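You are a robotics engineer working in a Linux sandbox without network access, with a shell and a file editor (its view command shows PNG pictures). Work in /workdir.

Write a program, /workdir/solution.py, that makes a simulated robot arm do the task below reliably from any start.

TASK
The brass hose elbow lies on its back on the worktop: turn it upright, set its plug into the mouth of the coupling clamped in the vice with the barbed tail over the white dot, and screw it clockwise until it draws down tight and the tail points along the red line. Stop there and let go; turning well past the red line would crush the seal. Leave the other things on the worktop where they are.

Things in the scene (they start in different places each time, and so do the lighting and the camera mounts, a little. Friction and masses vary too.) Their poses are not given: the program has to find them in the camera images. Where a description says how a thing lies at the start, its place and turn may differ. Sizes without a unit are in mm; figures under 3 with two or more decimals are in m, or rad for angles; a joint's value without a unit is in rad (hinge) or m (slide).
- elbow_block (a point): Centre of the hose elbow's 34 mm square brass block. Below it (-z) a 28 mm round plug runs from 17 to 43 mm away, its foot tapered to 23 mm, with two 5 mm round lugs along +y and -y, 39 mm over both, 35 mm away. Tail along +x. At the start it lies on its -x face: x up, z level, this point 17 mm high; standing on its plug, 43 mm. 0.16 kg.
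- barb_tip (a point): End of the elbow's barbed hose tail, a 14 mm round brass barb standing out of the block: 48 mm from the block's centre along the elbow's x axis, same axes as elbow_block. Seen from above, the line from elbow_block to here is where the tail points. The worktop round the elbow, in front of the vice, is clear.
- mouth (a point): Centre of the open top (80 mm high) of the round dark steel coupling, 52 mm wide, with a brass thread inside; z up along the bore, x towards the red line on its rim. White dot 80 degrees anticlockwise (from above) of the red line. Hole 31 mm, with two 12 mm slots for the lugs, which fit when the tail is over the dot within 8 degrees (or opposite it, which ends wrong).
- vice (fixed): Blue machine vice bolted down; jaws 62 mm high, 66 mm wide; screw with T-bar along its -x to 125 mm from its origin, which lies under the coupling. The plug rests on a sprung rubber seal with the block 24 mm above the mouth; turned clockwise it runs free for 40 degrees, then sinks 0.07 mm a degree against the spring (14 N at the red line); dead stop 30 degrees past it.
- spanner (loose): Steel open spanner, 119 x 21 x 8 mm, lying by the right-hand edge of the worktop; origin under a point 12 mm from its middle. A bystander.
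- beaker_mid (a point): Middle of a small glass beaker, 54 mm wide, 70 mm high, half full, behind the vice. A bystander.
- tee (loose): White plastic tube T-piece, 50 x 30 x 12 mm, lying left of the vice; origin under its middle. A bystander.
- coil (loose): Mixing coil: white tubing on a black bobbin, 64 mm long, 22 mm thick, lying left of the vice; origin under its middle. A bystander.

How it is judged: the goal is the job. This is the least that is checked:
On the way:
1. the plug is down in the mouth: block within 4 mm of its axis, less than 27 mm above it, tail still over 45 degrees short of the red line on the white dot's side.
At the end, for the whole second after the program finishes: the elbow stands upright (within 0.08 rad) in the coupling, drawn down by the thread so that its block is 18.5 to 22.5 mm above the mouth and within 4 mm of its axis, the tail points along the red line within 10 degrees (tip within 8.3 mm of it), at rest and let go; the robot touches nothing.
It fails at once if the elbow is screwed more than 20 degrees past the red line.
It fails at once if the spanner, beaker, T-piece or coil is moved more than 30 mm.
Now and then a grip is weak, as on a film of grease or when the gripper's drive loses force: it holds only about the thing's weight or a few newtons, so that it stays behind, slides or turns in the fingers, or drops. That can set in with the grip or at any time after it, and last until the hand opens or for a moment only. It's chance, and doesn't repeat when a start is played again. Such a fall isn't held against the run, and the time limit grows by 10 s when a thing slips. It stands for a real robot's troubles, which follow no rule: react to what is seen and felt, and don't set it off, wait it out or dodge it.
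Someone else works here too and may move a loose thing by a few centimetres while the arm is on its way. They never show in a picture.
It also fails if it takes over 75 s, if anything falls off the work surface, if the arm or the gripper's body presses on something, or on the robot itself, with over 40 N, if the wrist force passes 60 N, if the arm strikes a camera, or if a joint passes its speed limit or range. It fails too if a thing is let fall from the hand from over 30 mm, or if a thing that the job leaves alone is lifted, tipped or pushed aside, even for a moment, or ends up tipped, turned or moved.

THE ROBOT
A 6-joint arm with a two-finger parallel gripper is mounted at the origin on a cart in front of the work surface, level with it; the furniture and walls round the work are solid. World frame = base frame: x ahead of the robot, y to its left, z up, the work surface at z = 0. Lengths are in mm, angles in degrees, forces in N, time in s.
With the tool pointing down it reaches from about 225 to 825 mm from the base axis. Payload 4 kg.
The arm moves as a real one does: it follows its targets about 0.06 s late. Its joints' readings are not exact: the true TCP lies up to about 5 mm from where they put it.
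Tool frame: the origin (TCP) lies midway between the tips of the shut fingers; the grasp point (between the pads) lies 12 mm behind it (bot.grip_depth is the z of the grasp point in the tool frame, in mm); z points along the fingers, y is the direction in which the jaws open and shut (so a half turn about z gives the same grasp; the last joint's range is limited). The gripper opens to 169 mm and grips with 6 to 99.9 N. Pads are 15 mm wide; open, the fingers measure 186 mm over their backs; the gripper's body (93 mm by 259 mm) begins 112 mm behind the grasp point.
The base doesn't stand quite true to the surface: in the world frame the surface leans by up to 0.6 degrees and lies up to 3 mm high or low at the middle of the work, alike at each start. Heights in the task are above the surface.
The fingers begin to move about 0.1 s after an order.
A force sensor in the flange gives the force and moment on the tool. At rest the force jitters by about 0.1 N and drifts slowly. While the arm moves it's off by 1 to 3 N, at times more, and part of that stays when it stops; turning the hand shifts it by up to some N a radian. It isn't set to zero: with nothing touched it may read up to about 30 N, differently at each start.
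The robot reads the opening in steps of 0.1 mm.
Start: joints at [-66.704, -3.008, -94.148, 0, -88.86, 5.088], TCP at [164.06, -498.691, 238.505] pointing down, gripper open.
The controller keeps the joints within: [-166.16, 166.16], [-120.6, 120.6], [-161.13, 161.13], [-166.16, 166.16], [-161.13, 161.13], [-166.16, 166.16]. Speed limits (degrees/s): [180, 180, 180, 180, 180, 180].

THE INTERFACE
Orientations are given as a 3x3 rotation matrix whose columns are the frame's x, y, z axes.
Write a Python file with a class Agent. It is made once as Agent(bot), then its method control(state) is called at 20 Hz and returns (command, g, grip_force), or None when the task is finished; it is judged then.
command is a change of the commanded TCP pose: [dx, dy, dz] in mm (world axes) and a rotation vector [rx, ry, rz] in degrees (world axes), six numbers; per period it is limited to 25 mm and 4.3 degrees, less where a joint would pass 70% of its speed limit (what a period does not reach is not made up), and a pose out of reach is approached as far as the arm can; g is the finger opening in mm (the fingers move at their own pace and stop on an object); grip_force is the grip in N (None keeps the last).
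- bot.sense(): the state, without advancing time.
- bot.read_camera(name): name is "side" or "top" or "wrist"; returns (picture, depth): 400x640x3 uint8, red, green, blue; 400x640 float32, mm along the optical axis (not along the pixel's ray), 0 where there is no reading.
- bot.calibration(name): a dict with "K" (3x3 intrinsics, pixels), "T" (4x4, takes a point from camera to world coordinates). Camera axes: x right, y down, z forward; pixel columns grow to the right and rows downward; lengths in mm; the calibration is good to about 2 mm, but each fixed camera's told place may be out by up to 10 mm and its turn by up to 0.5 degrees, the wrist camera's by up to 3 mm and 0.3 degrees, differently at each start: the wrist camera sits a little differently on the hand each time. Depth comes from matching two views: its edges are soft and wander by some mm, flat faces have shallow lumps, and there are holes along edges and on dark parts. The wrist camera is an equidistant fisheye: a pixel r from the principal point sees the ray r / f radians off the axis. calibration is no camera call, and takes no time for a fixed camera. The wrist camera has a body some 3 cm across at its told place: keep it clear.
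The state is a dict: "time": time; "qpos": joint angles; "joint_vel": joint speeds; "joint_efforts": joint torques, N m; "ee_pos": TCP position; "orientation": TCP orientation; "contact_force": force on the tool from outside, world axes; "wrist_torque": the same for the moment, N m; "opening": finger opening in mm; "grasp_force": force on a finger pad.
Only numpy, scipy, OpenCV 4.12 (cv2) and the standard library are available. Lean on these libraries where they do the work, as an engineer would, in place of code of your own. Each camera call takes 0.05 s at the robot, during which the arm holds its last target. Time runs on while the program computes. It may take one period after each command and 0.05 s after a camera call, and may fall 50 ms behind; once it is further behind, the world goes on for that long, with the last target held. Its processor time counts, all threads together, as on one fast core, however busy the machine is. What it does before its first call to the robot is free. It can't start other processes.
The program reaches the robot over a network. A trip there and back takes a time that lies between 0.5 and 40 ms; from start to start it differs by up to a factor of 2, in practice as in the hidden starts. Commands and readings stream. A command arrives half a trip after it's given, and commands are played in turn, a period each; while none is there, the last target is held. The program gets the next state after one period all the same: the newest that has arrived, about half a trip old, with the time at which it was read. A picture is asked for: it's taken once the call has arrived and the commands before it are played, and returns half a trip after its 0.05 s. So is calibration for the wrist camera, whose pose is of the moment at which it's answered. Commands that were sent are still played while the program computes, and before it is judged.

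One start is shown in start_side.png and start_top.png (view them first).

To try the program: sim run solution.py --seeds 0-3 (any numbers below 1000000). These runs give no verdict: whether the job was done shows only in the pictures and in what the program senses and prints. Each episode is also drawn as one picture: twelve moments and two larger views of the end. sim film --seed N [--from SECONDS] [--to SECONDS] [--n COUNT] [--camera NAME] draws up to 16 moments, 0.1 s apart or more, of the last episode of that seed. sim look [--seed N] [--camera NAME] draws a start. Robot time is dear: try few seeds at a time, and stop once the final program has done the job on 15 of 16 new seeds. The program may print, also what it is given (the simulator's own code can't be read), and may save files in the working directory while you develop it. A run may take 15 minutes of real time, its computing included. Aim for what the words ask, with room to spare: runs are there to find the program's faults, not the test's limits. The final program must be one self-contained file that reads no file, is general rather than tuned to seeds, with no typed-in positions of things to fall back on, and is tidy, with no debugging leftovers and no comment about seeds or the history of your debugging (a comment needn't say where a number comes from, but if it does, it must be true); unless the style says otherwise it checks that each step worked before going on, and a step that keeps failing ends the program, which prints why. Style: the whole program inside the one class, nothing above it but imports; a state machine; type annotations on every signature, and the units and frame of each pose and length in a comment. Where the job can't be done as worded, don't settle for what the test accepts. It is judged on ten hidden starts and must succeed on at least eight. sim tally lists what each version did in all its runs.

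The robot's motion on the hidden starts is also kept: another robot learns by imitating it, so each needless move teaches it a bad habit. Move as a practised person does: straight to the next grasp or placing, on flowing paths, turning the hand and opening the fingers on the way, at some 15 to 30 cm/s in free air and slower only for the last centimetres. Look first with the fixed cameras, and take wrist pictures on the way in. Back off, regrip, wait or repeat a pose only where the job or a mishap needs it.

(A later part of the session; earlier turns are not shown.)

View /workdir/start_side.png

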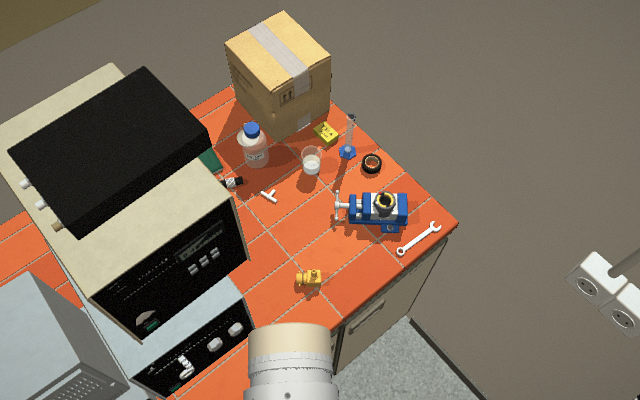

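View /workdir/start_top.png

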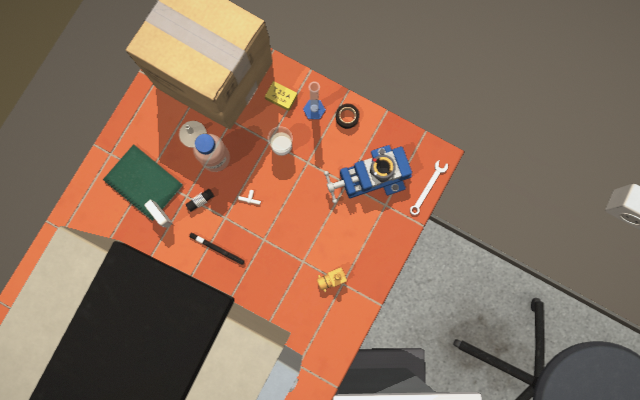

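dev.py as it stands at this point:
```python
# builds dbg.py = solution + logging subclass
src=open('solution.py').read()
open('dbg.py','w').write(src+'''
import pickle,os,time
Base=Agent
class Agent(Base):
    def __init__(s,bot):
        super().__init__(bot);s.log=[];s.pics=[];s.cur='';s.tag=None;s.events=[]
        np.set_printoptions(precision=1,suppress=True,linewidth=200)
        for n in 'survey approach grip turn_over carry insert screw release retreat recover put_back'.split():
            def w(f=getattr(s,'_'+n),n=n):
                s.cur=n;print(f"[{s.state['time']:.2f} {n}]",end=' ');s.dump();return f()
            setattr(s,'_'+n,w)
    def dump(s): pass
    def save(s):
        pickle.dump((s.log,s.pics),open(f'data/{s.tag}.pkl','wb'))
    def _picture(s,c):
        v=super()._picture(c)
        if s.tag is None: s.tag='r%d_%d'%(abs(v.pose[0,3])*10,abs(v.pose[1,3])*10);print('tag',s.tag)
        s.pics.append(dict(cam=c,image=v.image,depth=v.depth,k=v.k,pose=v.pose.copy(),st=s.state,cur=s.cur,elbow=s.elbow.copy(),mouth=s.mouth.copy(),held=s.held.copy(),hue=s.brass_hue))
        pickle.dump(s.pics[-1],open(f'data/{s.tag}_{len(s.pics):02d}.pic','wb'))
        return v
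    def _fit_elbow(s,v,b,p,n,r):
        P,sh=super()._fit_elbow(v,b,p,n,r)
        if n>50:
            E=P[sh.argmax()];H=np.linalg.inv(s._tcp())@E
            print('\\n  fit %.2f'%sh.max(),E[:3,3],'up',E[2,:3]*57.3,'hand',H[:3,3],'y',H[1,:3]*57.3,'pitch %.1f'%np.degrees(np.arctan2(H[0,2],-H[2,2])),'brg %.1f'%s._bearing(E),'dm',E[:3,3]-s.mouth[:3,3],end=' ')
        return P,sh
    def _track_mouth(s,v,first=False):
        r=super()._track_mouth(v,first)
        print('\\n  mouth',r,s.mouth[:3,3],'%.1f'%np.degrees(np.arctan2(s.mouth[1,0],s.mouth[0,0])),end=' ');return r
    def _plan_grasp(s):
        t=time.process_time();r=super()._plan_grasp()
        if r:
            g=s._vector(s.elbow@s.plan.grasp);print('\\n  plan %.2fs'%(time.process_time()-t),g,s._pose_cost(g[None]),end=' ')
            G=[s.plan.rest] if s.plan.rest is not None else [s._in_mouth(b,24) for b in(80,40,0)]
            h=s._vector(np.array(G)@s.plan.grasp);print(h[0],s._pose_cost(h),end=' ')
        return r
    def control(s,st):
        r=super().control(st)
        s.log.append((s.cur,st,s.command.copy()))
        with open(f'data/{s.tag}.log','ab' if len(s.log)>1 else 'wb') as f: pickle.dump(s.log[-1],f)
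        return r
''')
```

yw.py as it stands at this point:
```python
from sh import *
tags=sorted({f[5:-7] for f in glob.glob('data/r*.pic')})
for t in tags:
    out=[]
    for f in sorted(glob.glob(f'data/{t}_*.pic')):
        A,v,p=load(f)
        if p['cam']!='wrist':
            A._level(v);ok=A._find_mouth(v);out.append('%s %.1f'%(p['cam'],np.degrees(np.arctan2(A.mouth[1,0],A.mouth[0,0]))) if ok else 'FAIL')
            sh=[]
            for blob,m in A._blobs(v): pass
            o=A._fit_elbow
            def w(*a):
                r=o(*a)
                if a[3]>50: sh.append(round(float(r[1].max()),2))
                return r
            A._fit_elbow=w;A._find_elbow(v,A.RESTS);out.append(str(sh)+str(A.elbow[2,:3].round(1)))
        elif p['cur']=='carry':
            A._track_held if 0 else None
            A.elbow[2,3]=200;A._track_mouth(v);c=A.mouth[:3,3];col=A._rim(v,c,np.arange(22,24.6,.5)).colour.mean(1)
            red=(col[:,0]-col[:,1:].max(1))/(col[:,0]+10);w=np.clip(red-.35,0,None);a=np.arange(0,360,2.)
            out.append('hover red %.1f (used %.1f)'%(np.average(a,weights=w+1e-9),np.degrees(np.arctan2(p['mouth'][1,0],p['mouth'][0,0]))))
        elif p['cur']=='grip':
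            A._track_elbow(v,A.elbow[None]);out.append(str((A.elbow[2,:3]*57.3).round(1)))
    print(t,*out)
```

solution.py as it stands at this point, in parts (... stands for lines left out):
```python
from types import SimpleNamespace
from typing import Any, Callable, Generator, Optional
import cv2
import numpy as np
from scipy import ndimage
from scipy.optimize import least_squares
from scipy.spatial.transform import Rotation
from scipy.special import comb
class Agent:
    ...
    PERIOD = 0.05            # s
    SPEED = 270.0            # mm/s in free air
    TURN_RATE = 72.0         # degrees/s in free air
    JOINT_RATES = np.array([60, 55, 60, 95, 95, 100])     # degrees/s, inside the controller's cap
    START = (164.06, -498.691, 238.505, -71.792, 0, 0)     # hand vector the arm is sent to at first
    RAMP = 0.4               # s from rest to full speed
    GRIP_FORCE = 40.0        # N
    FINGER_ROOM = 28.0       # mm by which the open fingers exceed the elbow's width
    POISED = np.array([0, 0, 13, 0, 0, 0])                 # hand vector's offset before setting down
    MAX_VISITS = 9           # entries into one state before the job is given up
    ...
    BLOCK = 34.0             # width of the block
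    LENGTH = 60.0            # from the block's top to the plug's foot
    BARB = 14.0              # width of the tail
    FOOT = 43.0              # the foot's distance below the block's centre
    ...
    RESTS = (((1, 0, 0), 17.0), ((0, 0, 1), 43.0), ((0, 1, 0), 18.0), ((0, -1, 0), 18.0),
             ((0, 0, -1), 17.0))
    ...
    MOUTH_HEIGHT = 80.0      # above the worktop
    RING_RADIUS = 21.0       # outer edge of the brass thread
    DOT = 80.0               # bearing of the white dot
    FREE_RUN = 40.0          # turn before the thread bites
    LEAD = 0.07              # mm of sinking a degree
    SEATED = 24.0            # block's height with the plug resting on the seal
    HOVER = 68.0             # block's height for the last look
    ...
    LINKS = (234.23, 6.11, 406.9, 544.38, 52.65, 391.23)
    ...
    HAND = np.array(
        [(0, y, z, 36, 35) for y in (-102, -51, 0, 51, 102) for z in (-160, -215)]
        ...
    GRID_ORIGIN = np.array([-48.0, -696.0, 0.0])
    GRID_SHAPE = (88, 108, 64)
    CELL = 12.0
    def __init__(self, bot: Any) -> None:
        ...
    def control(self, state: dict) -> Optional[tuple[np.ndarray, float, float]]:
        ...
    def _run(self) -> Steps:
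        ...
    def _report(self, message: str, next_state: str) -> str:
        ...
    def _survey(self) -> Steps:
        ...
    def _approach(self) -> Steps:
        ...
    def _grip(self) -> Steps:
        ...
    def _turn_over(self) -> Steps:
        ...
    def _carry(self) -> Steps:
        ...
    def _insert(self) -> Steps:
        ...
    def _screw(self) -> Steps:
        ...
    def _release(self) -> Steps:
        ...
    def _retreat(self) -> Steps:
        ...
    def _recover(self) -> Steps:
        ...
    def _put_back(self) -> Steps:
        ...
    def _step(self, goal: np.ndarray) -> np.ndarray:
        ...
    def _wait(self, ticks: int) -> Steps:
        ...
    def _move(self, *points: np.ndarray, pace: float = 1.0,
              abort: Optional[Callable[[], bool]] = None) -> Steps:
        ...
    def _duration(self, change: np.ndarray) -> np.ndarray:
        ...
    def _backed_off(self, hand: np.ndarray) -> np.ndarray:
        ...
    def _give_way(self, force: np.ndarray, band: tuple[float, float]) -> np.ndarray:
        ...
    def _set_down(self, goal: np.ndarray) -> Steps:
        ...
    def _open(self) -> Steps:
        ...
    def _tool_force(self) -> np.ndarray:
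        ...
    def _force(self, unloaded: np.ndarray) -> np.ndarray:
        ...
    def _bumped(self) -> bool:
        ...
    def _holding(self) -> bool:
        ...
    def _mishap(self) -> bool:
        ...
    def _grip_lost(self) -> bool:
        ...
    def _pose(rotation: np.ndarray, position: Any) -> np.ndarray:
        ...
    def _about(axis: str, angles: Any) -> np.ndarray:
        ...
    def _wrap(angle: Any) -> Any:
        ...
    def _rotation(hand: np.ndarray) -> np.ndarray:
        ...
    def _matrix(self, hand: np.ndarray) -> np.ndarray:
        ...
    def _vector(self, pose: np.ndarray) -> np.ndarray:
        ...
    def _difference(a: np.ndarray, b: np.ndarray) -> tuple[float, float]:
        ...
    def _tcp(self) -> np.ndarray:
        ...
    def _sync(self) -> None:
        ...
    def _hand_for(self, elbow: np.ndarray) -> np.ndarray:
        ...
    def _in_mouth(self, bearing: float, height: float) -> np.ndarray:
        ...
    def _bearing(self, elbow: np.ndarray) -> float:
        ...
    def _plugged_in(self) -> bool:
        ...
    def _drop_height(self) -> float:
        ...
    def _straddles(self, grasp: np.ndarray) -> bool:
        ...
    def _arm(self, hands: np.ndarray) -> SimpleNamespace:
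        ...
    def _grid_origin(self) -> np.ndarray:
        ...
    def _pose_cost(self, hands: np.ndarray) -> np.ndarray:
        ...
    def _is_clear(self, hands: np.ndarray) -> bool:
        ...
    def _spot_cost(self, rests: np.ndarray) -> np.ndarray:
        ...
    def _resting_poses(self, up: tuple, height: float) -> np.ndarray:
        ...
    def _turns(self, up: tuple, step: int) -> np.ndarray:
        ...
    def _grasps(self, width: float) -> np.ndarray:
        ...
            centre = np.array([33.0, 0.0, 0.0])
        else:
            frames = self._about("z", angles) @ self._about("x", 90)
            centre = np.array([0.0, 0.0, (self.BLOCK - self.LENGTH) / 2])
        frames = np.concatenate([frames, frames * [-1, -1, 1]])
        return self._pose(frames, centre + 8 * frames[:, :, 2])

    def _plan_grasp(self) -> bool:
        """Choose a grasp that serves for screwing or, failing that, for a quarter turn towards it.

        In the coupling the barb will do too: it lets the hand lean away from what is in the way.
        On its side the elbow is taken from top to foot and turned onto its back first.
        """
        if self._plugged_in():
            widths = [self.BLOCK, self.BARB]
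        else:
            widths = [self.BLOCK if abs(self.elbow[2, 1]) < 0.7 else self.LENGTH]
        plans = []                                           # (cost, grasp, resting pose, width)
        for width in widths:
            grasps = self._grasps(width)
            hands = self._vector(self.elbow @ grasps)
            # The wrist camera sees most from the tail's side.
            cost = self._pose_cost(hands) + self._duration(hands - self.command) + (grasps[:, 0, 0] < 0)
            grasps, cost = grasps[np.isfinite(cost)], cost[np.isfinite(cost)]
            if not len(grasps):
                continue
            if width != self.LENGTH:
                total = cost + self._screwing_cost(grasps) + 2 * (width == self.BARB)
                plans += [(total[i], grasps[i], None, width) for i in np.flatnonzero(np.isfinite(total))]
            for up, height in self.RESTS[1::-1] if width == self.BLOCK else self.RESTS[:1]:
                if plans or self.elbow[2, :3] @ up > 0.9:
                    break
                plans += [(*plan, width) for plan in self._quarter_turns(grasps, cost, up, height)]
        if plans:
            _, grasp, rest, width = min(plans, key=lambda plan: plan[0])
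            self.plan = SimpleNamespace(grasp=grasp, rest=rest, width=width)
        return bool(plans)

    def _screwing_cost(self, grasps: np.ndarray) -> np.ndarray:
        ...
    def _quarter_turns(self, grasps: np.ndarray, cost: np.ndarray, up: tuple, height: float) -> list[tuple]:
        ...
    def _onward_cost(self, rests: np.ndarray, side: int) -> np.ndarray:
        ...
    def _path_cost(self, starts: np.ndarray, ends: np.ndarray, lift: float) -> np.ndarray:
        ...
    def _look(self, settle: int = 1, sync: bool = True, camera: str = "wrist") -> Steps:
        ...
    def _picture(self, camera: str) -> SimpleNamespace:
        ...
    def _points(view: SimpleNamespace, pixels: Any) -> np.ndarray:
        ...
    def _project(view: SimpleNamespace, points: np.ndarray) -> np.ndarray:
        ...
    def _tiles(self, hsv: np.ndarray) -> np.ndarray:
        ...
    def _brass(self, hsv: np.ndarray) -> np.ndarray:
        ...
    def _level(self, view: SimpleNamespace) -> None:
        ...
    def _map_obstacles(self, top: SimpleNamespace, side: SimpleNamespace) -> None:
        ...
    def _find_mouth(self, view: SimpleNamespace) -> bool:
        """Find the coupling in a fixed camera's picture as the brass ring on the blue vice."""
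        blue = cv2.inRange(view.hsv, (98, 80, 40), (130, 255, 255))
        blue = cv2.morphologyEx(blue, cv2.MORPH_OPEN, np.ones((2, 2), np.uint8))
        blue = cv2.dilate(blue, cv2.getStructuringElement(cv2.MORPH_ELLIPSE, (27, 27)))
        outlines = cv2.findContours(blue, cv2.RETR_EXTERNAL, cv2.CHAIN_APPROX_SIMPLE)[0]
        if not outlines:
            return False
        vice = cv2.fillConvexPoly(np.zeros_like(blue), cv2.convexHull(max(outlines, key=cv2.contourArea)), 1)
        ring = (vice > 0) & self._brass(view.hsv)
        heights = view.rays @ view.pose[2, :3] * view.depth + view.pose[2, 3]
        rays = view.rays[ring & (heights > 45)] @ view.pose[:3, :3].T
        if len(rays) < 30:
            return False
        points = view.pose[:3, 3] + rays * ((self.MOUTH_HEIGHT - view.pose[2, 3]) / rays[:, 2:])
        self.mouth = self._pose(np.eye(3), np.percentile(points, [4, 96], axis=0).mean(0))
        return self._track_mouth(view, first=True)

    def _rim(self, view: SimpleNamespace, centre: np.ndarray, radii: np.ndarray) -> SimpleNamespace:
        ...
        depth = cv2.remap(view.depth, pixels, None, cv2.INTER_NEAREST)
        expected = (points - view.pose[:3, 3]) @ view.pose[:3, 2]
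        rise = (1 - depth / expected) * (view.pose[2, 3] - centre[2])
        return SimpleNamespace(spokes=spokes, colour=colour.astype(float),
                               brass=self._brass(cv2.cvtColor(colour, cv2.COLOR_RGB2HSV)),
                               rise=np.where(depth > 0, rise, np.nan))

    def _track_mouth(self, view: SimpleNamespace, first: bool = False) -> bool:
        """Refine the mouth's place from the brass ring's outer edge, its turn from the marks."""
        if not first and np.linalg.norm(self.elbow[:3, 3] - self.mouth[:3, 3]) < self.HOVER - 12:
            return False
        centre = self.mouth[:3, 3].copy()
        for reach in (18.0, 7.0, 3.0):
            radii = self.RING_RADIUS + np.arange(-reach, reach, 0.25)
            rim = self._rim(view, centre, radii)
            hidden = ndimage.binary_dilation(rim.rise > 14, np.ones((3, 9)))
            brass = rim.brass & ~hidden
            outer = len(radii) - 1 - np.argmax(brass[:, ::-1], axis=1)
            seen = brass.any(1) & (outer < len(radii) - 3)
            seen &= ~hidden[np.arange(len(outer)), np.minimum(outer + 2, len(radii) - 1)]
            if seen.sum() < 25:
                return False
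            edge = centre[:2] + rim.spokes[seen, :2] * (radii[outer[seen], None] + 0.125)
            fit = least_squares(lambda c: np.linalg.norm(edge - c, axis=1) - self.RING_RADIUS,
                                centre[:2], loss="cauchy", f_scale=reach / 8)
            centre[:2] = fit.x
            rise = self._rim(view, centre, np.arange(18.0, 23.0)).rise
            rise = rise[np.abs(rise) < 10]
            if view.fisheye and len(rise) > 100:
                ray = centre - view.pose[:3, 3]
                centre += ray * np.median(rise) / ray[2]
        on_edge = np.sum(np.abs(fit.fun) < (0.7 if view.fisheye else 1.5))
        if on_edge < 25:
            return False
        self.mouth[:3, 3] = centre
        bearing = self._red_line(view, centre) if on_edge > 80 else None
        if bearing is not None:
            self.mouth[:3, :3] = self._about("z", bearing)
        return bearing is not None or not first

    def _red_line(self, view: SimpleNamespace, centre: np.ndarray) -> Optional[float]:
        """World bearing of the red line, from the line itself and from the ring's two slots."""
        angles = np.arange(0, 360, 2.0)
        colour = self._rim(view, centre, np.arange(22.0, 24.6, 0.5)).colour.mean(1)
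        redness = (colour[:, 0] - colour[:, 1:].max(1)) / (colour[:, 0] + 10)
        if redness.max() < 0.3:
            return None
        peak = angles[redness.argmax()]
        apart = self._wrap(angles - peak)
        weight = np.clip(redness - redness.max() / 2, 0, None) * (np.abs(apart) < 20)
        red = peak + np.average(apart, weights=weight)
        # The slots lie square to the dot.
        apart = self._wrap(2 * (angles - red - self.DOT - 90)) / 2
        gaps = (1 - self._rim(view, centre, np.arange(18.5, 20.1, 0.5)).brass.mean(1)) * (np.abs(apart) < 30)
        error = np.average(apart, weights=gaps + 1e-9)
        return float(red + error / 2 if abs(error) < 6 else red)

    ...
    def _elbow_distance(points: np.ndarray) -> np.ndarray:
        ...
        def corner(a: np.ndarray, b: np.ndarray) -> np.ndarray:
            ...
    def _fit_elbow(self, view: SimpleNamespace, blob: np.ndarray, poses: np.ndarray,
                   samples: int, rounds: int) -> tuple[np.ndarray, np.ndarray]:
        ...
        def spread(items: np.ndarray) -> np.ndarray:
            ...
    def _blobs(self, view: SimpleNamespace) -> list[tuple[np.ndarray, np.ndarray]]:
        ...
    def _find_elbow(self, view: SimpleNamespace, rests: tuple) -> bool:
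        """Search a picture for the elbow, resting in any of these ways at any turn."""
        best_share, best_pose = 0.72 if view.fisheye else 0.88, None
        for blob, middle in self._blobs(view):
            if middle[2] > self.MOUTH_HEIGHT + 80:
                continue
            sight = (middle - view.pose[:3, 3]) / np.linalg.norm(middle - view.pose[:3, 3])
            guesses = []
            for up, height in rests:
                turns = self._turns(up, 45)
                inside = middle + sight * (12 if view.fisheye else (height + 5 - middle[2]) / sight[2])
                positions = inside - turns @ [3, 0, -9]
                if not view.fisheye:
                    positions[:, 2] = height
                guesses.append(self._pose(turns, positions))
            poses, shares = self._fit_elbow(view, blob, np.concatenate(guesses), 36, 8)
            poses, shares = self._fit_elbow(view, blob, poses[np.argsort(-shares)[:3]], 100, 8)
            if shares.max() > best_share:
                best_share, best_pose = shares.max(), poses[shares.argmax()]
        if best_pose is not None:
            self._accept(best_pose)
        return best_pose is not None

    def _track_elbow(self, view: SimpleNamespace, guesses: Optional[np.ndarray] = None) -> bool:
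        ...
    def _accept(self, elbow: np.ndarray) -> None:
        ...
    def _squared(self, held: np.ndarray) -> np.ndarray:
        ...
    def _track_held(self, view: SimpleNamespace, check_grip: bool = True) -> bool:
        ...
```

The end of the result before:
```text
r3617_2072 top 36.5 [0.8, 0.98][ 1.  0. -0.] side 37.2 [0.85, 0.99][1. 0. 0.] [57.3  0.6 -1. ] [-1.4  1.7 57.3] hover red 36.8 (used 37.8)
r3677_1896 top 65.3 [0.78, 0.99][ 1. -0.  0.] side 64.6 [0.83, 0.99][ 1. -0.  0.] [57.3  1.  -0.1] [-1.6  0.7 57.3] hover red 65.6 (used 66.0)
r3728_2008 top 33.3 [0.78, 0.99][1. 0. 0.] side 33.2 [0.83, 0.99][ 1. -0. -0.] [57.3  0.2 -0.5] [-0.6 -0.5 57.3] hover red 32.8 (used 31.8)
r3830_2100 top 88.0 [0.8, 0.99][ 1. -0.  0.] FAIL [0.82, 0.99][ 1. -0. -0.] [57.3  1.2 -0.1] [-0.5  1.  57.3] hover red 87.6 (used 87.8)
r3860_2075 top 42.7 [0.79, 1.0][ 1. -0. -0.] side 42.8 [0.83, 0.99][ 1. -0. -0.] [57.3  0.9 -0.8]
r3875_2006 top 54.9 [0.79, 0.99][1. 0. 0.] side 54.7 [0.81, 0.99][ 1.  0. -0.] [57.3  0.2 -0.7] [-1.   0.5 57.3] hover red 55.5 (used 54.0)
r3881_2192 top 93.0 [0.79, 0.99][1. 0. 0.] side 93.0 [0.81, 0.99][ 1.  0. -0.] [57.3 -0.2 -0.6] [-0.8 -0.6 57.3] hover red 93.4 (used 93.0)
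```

```bash
cd /workdir; python3 - <<'E'
s=open('solution.py').read()
def R(a,b):
    global s
    assert s.count(a)==1,(s.count(a),a)
    s=s.replace(a,b)
def S(a,b,new):
    global s
    i=s.index(a);j=s.index(b,i);s=s[:i]+new+s[j:]
S("        self.mouth = self._pose(np.eye(3), np.percentile","    def _rim(",'''        # Each brass point votes for the centres from which it would lie on the ring.
        centres = np.median(points, axis=0) + 3 * (np.indices((25, 25, 1)).reshape(3, -1).T - [12, 12, 0])
        votes = np.abs(np.linalg.norm(points - centres[:, None], axis=2) - self.RING_RADIUS + 3) < 4
        centre = self._fit_ring(view, centres[votes.sum(1).argmax()], 80)
        bearing = None if centre is None else self._red_line(view, centre)
        if bearing is not None:
            self.mouth = self._pose(self._about("z", bearing), centre)
        return bearing is not None

    def _track_mouth(self, view: SimpleNamespace) -> None:
        """Refine the mouth's place in a wrist picture, if that looks down on it with the elbow out of it."""
        sight = view.pose[:3, 3] - self.mouth[:3, 3]
        empty = np.linalg.norm(self.elbow[:3, 3] - self.mouth[:3, 3]) > self.HOVER - 14
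        if empty and sight[2] > 0.35 * np.linalg.norm(sight):
            centre = self._fit_ring(view, self.mouth[:3, 3], 22)
            if centre is not None:
                self.mouth[:3, 3] = centre

''')
S("    def _track_mouth(self, view: SimpleNamespace, first","        for reach in",'''    def _fit_ring(self, view: SimpleNamespace, guess: np.ndarray, least: int) -> Optional[np.ndarray]:
        """The ring's centre (world, mm) from its outer edge, if at least so many spokes agree on it."""
        centre = guess.copy()
''')
R('''            if seen.sum() < 25:
                return False''','''            if seen.sum() < least:
                return None''')
S("        if on_edge < 25:","    def _red_line",'''        return centre if on_edge >= least else None

''')
R("else 0.88, None","else 0.9, None")
open('solution.py','w').write(s)
d=open('dev.py').read()
i=d.index("    def _track_mouth");j=d.index("    def _plan_grasp")
d=d[:i]+'''    def _fit_ring(s,v,g,l):
        r=super()._fit_ring(v,g,l);print(' | ring',r,end=' ');return r
'''+d[j:]
d=d.replace("(time.process_time()-t),g,","(time.process_time()-t),s.plan.width,g,")
d=d.replace("        if n>50:","        if n>50 and (v.fisheye or sh.max()>.86):").replace(",'y',H[1,:3]*57.3,'pitch %.1f'%np.degrees(np.arctan2(H[0,2],-H[2,2]))","")
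open('dev.py','w').write(d)
E
sed -i "s/^        elif p\['cur'\]=='carry':/        elif 0:/" yw.py; python3 yw.py; python3 dev.py; sim run dbg.py --seeds 4,20,24,56 
```

```text
r3617_2072 top 36.5 [0.8, 0.98][ 1.  0. -0.] side 37.2 [0.85, 0.99][1. 0. 0.] [57.3  0.6 -1. ] [-1.4  1.7 57.3]
r3677_1896 top 65.3 [0.78, 0.99][ 1. -0.  0.] side 64.5 [0.83, 0.99][ 1. -0.  0.] [57.3  1.  -0.1] [-1.6  0.7 57.3]
r3728_2008 top 33.3 [0.78, 0.99][1. 0. 0.] side 33.1 [0.83, 0.99][ 1. -0. -0.] [57.3  0.2 -0.5] [-0.6 -0.5 57.3]
r3830_2100 top 88.0 [0.8, 0.99][ 1. -0.  0.] side 88.1 [0.82, 0.99][ 1. -0. -0.] [57.3  1.2 -0.1] [-0.5  1.  57.3]
r3860_2075 top 42.7 [0.79, 1.0][ 1. -0. -0.] side 42.8 [0.83, 0.99][ 1. -0. -0.] [57.3  0.9 -0.8]
r3875_2006 top 54.9 [0.79, 0.99][1. 0. 0.] side 54.7 [0.81, 0.99][ 1.  0. -0.] [57.3  0.2 -0.7] [-1.   0.5 57.3]
r3881_2192 top 93.0 [0.79, 0.99][1. 0. 0.] side 93.0 [0.81, 0.99][ 1.  0. -0.] [57.3 -0.2 -0.6] [-0.8 -0.6 57.3]
seed 4: ran (21.93 s, 0.46 s of it while the program computed)
  peaks (forces smoothed over 0.04 s; joint_speed as a share of its limit): {'wrist_N': 41.86, 'joint_speed': 0.56}
  printed:
    [0.00 survey] tag r3860_2075
     | ring [639.5  67.6  80. ]  | ring [635.3  69.9  80. ] 
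      fit 1.00 [513.3  93.5  17. ] up [57.3 -0.  -0. ] hand [-452.1 -514.8  222.2] brg 169.3 dm [-122.    23.6  -63. ] [0.12 approach] 
      plan 0.09s 34.0 [514.4 100.4  15.   81.1 -60.   -0. ] [0.2] [512.3  91.8  36.1  60.   30.   -0. ] [0.] 
      fit 0.97 [522.   95.6  21.1] up [57.3  0.3 -0.3] hand [-21.4  10.1  52.6] brg -98.2 dm [-113.4   25.7  -58.9]  | ring [644.6  72.9  83.4] [4.53 grip] 
      fit 0.96 [521.7  95.4  20. ] up [57.3  0.7 -0.5] hand [-3.1 -0.1 -7.3] brg -88.7 dm [-123.    22.5  -63.4]  | ring [644.3  72.   82.8] [4.99 turn_over] 
      fit 0.95 [512.7  93.7  54.1] up [ 0.4  1.  57.3] hand [-2.4  0.8 -5.9] brg 16.0 dm [-131.5   21.7  -28.7] [7.91 approach] 
      plan 0.00s 34.0 [514.4  95.3  34.3  60.    0.   -0. ] [0.] [643.2  73.7  98.8 122.7  -0.   -0. ] [0.  6.7 inf] [8.76 grip] 
      fit 0.98 [514.6  96.3  41.2] up [-1.4  1.4 57.3] hand [ 1.7  0.  -7.4] brg 17.1 dm [-129.7   24.3  -41.6]  | ring [641.5  68.3  76.9] [9.22 carry] 
      fit 0.93 [640.9  70.3 145.6] up [-1.7  1.  57.3] hand [ 1.7  1.  -7.4] brg 80.5 dm [-0.6  1.9 68.7]  | ring [639.9  69.9  78.1] [10.93 insert] 
      fit 0.95 [639.5  69.7 101.3] up [-0.6  1.3 57.3] hand [ 1.9  0.6 -7.3] brg 79.7 dm [-0.3 -0.2 23.2] [12.90 screw] [13.70 release] 
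      fit 0.95 [640.7  69.3 101.8] up [-1.7  1.7 57.2] hand [ 1.9  1.8 -9.6] brg 51.5 dm [ 0.9 -0.6 23.7] 14.0 s: the elbow is not yet screwed home
    [13.97 approach] 
      plan 0.00s 14.0 [641.1 102.4  94.3  94.1  -0.  -20. ] [0.] [624.4  99.1  94.6 122.7  -0.  -20. ] [0. 0. 0.] [14.77 grip] 
      fit 0.90 [641.7  66.6 101.3] up [-0.7 -1.9 57.3] hand [-36.5   1.1  -7.6] brg 50.8 dm [ 1.9 -3.3 23.2] 15.3 s: the fingers did not close on the elbow
    [15.33 recover] [15.60 put_back] 15.9 s: the elbow could not be put back
    [15.90 recover] [16.17 put_back] 16.4 s: the elbow could not be put back
    [16.42 recover] [16.68 put_back] 17.0 s: the elbow could not be put back
    [16.98 recover] [17.25 put_back] 17.2 s: the elbow could not be put back
    [17.25 recover] [17.52 put_back] [19.67 approach] 
      plan 0.00s 34.0 [532.5 170.   35.5 119.8  -0.   -0.1] [0.] [638.8  71.6  94.1 122.7  -0.   -0. ] [0.  6.7 inf] [19.87 grip] 
      fit 0.63 [531.8 157.8  33.8] up [-12.1 -15.8  53.7] hand [-10.9  -6.7   1.2] brg 69.8 dm [-108.    88.   -44.3]  | ring None 20.0 s: the elbow has shifted
    [19.98 recover] 
      fit 0.31 [532.5 157.9  43.5] up [ 1.  -8.2 56.7] hand [-10.   -5.9  -7.8] brg 61.1 dm [-107.4   88.   -34.6] 
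      fit 0.51 [752.8 385.8  16.3] up [35.9 44.4  4.7] hand [ 77.9 298.6  20.1] brg -168.5 dm [112.9 315.9 -61.8] 
      fit 0.92 [526.5 145.2  15.9] up [ -1.8 -57.2  -2. ] hand [-18.  -17.5  19.8] brg 30.9 dm [-113.4   75.3  -62.2] 
      fit 0.66 [878.  313.3  26.7] up [-20.8   0.3  53.4] hand [-47.3 371.1   9.7] brg 135.1 dm [238.2 243.5 -51.4] [20.52 approach] 20.5 s: giving up: no grasp is clear of the obstacles
seed 20: ran (18.17 s, 0.47 s of it while the program computed)
  peaks (forces smoothed over 0.04 s; joint_speed as a share of its limit): {'wrist_N': 14.42, 'joint_speed': 0.57}; upsets: ['elbow was moved 26 mm at 2.6 s']
  printed:
    [0.00 survey] tag r3918_2138
     | ring [653.6  56.7  80. ]  | ring [644.9  49.8  80. ] 
      fit 0.99 [468.8  98.1  17. ] up [57.3  0.  -0. ] hand [-470.3 -474.   222.1] brg 160.8 dm [-176.1   48.3  -63. ] [0.12 approach] 
      plan 0.09s 34.0 [ 470.2  104.9   15.  -101.6   60.    -0. ] [0.] [493.9  60.5  36.1  15.  -30.   -0. ] [0.] 
      fit 0.43 [445.8  93.9  32.2] up [ 54.7 -12.   12.1] hand [18.8 20.5 37.6] brg -86.8 dm [-199.1   44.2  -47.8] 
      fit 0.97 [448.1 126.2  22.6] up [57.3 -1.2  1.1] hand [11.  24.7 70.2] brg -8.0 dm [-196.9   76.5  -57.4] 
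      plan 0.08s 34.0 [ 449.9  132.9   20.6 -105.3   60.     0. ] [0.] [493.4  97.4  36.1  45.  -30.   -0. ] [0.] [4.65 grip] 
      fit 0.92 [446.9 126.2  21.3] up [57.3 -0.6  0. ] hand [ 3.   1.1 -6.7] brg 35.2 dm [-198.    76.4  -58.7] [5.62 turn_over] 
      fit 0.91 [491.8  95.6  56.8] up [ 0.7  0.2 57.3] hand [ 0.9  1.2 -7.1] brg 95.0 dm [-153.1   45.9  -23.2] [9.58 approach] 
      plan 0.01s 34.0 [493.3  96.9  36.4  45.  -25.   -0. ] [0.] [646.1  50.5  96.7  30.4 -25.   -0. ] [0.1 0.  0. ] [9.98 grip] 
      fit 0.93 [492.6  95.   43.4] up [ 1.7  0.3 57.3] hand [ 1.4  3.5 -8.8] brg 94.8 dm [-152.4   45.3  -36.6]  | ring [643.2  58.3  78.8] [10.45 carry] 
      fit 0.91 [644.   59.1 147.3] up [ 0.8 -0.6 57.3] hand [ 3.2  1.2 -7. ] brg 80.2 dm [ 0.8  0.8 68.5]  | ring None [11.92 insert] 
      fit 0.93 [642.9  58.7 103.8] up [ 0.2 -0.3 57.3] hand [ 3.   1.2 -7.3] brg 80.3 dm [-0.3  0.4 25.1] [13.68 screw] [15.78 release] 
      fit 0.89 [642.   58.6 101.9] up [-0.3  0.9 57.3] hand [ 1.8  1.3 -9.8] brg 0.9 dm [-1.2  0.3 23.1] [16.05 retreat] 16.9 s: the elbow is screwed in with its tail on the red line
seed 24: ran (26.08 s, 0.6 s of it while the program computed)
  peaks (forces smoothed over 0.04 s; joint_speed as a share of its limit): {'wrist_N': 18.71, 'joint_speed': 0.5}; upsets: ['elbow was moved 35 mm at 2.6 s']
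  printed:
    [0.00 survey] tag r3819_2101
     | ring [659.8  50.9  80. ]  | ring [648.7  69.8  80. ] 
      fit 0.99 [500.5 105.1  17. ] up [57.3 -0.   0. ] hand [-467.  -506.2  222.2] brg 105.8 dm [-148.2   35.2  -63. ] [0.14 approach] 
      plan 0.09s 34.0 [501.9 111.8  15.   77.9 -60.    0. ] [0.] [491.5  58.1  36.1  75.   30.   -0. ] [0.] 
      fit 0.50 [480.1  87.4  25. ] up [ 56.3  -0.5 -10.6] hand [-30.4 -14.3  29.2] brg 176.9 dm [-168.6   17.6  -55. ] 
      fit 0.87 [473.9  84.7  22.2] up [57.3  1.3 -0.2] hand [-34.7 -19.8  27.2] brg -68.6 dm [-174.8   14.9  -57.8]  | ring [653.8  63.1  85. ] 
      plan 0.08s 34.0 [475.3  91.5  20.2  78.4 -60.   -0. ] [0.] [496.6  51.4  41.1  75.   30.   -0. ] [0.] [4.77 grip] 
      fit 0.98 [473.8  83.8  21.9] up [57.3  0.9 -0.8] hand [-2.8  0.4 -8.1] brg -103.3 dm [-180.    20.7  -63.1]  | ring [654.1  62.6  84.3] [5.25 turn_over] 
      fit 0.93 [493.7  54.7  58.9] up [ 1.  -0.5 57.3] hand [-2.1 -2.1 -6.7] brg 26.1 dm [-160.5   -7.9  -25.4] [8.73 approach] 
      plan 0.00s 34.0 [497.8  55.1  34.   75.2   0.    0.1] [0.] [652.9  64.2 100.3 127.2  -0.   -0. ] [ 0. inf inf] [9.58 grip] 
      fit 0.97 [499.6  56.9  42.1] up [-1.7  0.9 57.3] hand [ 3.3  1.7 -8.8] brg 28.7 dm [-154.6   -5.7  -42.2]  | ring [651.4  60.9  77.3] [10.37 carry] 
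      fit 0.88 [649.8  60.  145.8] up [-1.5  1.8 57.3] hand [-2.8 -1.5 -8.1] brg 80.8 dm [-1.7 -0.9 68.5]  | ring [647.2  59.2  78.6] [12.00 insert] 
      fit 0.91 [647.3  59.6 102.2] up [-0.8 -0.6 57.3] hand [-2.3 -1.1 -8. ] brg 80.5 dm [ 0.1  0.4 23.6] [13.93 screw] [14.43 release] 
      fit 0.96 [647.8  59.5 102.3] up [-1.1  2.4 57.2] hand [-2.5 -0.  -9.7] brg 64.5 dm [ 0.6  0.2 23.7] 14.7 s: the elbow is not yet screwed home
    [14.71 approach] 
      plan 0.01s 14.0 [638.2  91.2  94.8 111.6   0.  -20. ] [0.] [629.5  87.2  95.1 127.2  -0.  -20. ] [0.  0.  0.1] [15.51 grip] 
      fit 0.90 [649.5  57.8 101.1] up [-0.5 -0.5 57.3] hand [-36.4   0.5  -7.2] brg 64.4 dm [ 2.2 -1.4 22.5] 16.1 s: the fingers did not close on the elbow
    [16.08 recover] [16.36 put_back] [18.66 approach] 
      plan 0.00s 34.0 [526.9  87.6  34.   90.   -0.   -0. ] [0.] [646.   60.8  94.6 127.2  -0.   -0. ] [ 0. inf inf] [18.81 grip] 
      fit 0.36 [527.9  74.1  39.4] up [32.7 -2.2 47. ] hand [-13.6   1.1  -6.7] brg 40.6 dm [-119.3   14.8  -39.2] 18.9 s: the elbow is not between the fingers
    [18.93 recover] 
      fit 0.38 [526.5  71.1  41. ] up [ 41.5 -10.7  38. ] hand [-16.6  -0.3  -7.1] brg 46.2 dm [-120.7   11.8  -37.6] 
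      fit 0.58 [808.1 256.1   2.5] up [14.8 54.7 -8.8] hand [168.4 281.2  31.7] brg 5.5 dm [160.9 196.9 -76.1] 
      fit 0.88 [517.   51.1  16.9] up [ -0.8 -57.3  -1.3] hand [-36.6  -9.9  17. ] brg 45.5 dm [-130.2   -8.2  -61.7] [19.50 approach] 
      plan 0.02s 60.0 [530.3  47.6  10.3  91.9  30.8  -1.5] [0.8] [531.7  50.6  11.6  60.  -60.    0. ] [0.1] 
      fit 0.97 [516.6  47.7  16.1] up [ -0.5 -57.3  -1.9] hand [ 13.6 -15.3  66.3] brg 44.6 dm [-130.6  -11.6  -62.5]  | ring [648.8  55.2  77. ] [21.94 grip] 
      fit 0.90 [517.2  48.2  16.5] up [ -0.1 -57.3  -1.9] hand [  0.5 -12.4  -8.9] brg 45.1 dm [-131.6   -6.9  -60.5]  | ring None [22.43 turn_over] 
      fit 0.98 [514.7  50.9  27.3] up [57.3 -0.5 -0.5] hand [  0.3 -13.9  -9. ] brg 61.6 dm [-134.1   -4.3  -49.7] [24.76 approach] 24.8 s: giving up: no grasp is clear of the obstacles
seed 56: ran (28.18 s, 0.46 s of it while the program computed)
  peaks (forces smoothed over 0.04 s; joint_speed as a share of its limit): {'wrist_N': 51.37, 'joint_speed': 0.59}
  printed:
    [0.00 survey] tag r3797_2062
     | ring [673.6  42.4  80. ]  | ring [674.6  38.5  80. ] 
      fit 0.99 [519.2  11.4  17. ] up [57.3  0.  -0. ] hand [-372.3 -494.7  221.8] brg -172.2 dm [-155.4  -27.   -63. ] [0.13 approach] 
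      plan 0.09s 34.0 [520.6  17.8  14.4  77.5 -55.   -0. ] [0.2] [527.3  21.5  36.4  75.   35.   -0. ] [0.1] 
      fit 0.97 [515.3  26.6  21.7] up [57.3  0.  -1. ] hand [-13.4  -5.3  62.8] brg -179.3 dm [-159.3  -11.9  -58.3]  | ring [672.4  53.9  84.2] [4.35 grip] 
      fit 0.98 [514.9  25.5  20.5] up [57.3 -0.5 -1.3] hand [-3.3 -0.2 -7.1] brg 159.2 dm [-157.5  -28.4  -63.7]  | ring [672.   52.6  83.5] [4.83 turn_over] 
      fit 0.93 [528.8  24.7  53.7] up [ 0.8  0.1 57.3] hand [-2.2  1.9 -6. ] brg -1.6 dm [-143.2  -27.9  -29.8] [7.74 approach] 
      plan 0.00s 34.0 [528.6  25.9  33.4  75.    0.   -0. ] [0.] [670.2  53.4  99.5 157.1  -0.   -0. ] [0.  3.7 inf] [8.64 grip] 
      fit 0.98 [528.9  28.4  41.1] up [-0.4  0.5 57.3] hand [ 3.4  0.3 -8.3] brg -2.0 dm [-143.1  -24.2  -42.4]  | ring [668.5  49.7  77. ] [9.42 carry] 
      fit 0.83 [669.4  50.6 145.6] up [-1.  -1.6 57.3] hand [-3.4  2.  -8.1] brg 80.0 dm [ 0.9  1.  68.5]  | ring [663.7  51.5  76.8] [11.38 insert] 
      fit 0.96 [663.3  51.2 100.9] up [-0.7 -0.9 57.3] hand [-3.1  1.6 -8.1] brg 79.5 dm [-0.4 -0.3 24. ] [13.31 screw] [14.31 release] 
      fit 0.98 [664.6  50.8 100.9] up [-1.1  2.1 57.3] hand [ -3.4   2.8 -10.3] brg 42.3 dm [ 0.9 -0.7 24.1] 14.6 s: the elbow is not yet screwed home
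    [14.57 approach] 
      plan 0.00s 14.0 [650.8  80.9  93.4 119.4   0.  -20. ] [0.] [634.3  66.9  93.3 157.1  -0.  -20. ] [inf 0.  0.1] [15.32 grip] 
      fit 0.89 [667.   50.  101.6] up [-1.3  0.1 57.3] hand [-35.5   1.5  -8.5] brg 42.9 dm [ 3.3 -1.5 24.7] 15.9 s: the fingers did not close on the elbow
    [15.90 recover] [16.17 put_back] 16.5 s: the elbow could not be put back
    [16.47 recover] [16.74 put_back] 16.7 s: the elbow could not be put back
    [16.74 recover] [17.01 put_back] 17.0 s: the elbow could not be put back
    [17.01 recover] [17.28 put_back] 17.5 s: the elbow could not be put back
    [17.53 recover] [17.80 put_back] 17.8 s: the elbow could not be put back
    [17.80 recover] [18.07 put_back] 18.5 s: the elbow could not be put back
    [18.48 recover] [18.74 put_back] [20.44 approach] 
      plan 0.00s 34.0 [517.6  74.3  42.1  90.    0.   -0. ] [0.] [661.8  52.3  92.8 157.1  -0.   -0. ] [0.  3.7 inf] [20.64 grip] 
      fit 0.39 [501.6  56.9  40.5] up [-1.9 -9.  56.6] hand [-16.7 -14.3  -0.1] brg 1.2 dm [-162.     5.4  -36.3] 20.8 s: the elbow is not between the fingers
    [20.77 recover] 
      fit 0.37 [500.9  56.1  38.1] up [  9.4 -11.1  55.4] hand [-17.7 -16.1   3.5] brg -3.6 dm [-162.7    4.6  -38.7] 
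      fit 0.61 [810.4 254.5   1.5] up [ 13.7 -55.3  -6. ] hand [180.4 293.7  39.3] brg 56.1 dm [146.8 203.  -75.3] 
      fit 0.82 [478.   50.2  15.5] up [ -0.6 -57.3  -1.8] hand [-23.5 -39.   26.1] brg -25.7 dm [-185.7   -1.3  -61.4] [21.31 approach] 
      plan 0.03s 60.0 [485.4  38.3   9.4  50.1  35.6  -2.2] [0.2] [494.9  68.5   9.2  45.  -55.    0. ] [0.] 
      fit 0.97 [477.1  46.7  16.3] up [ -0.7 -57.2  -2.6] hand [ 14.4 -13.8  64. ] brg -26.3 dm [-186.6   -4.8  -60.6]  | ring [666.9  44.8  77.6] [23.88 grip] 
      fit 0.97 [478.1  46.8  16.9] up [ -0.3 -57.2  -3.1] hand [  0.8 -12.5 -10. ] brg -26.3 dm [-188.8    2.   -60.7]  | ring [668.2  44.3  78.4] [24.35 turn_over] 
      fit 0.95 [480.4  70.7  24.9] up [57.3 -0.4 -0.8] hand [  0.5 -10.6 -10.2] brg 34.5 dm [-187.7   26.4  -53.5] [26.87 approach] 26.9 s: giving up: no grasp is clear of the obstacles
seed 4 drawn, picture: /workdir/pics/film_18_4.png
seed 20 drawn, picture: /workdir/pics/film_18_20.png
seed 24 drawn, picture: /workdir/pics/film_18_24.png
seed 56 drawn, picture: /workdir/pics/film_18_56.png
4 run
```

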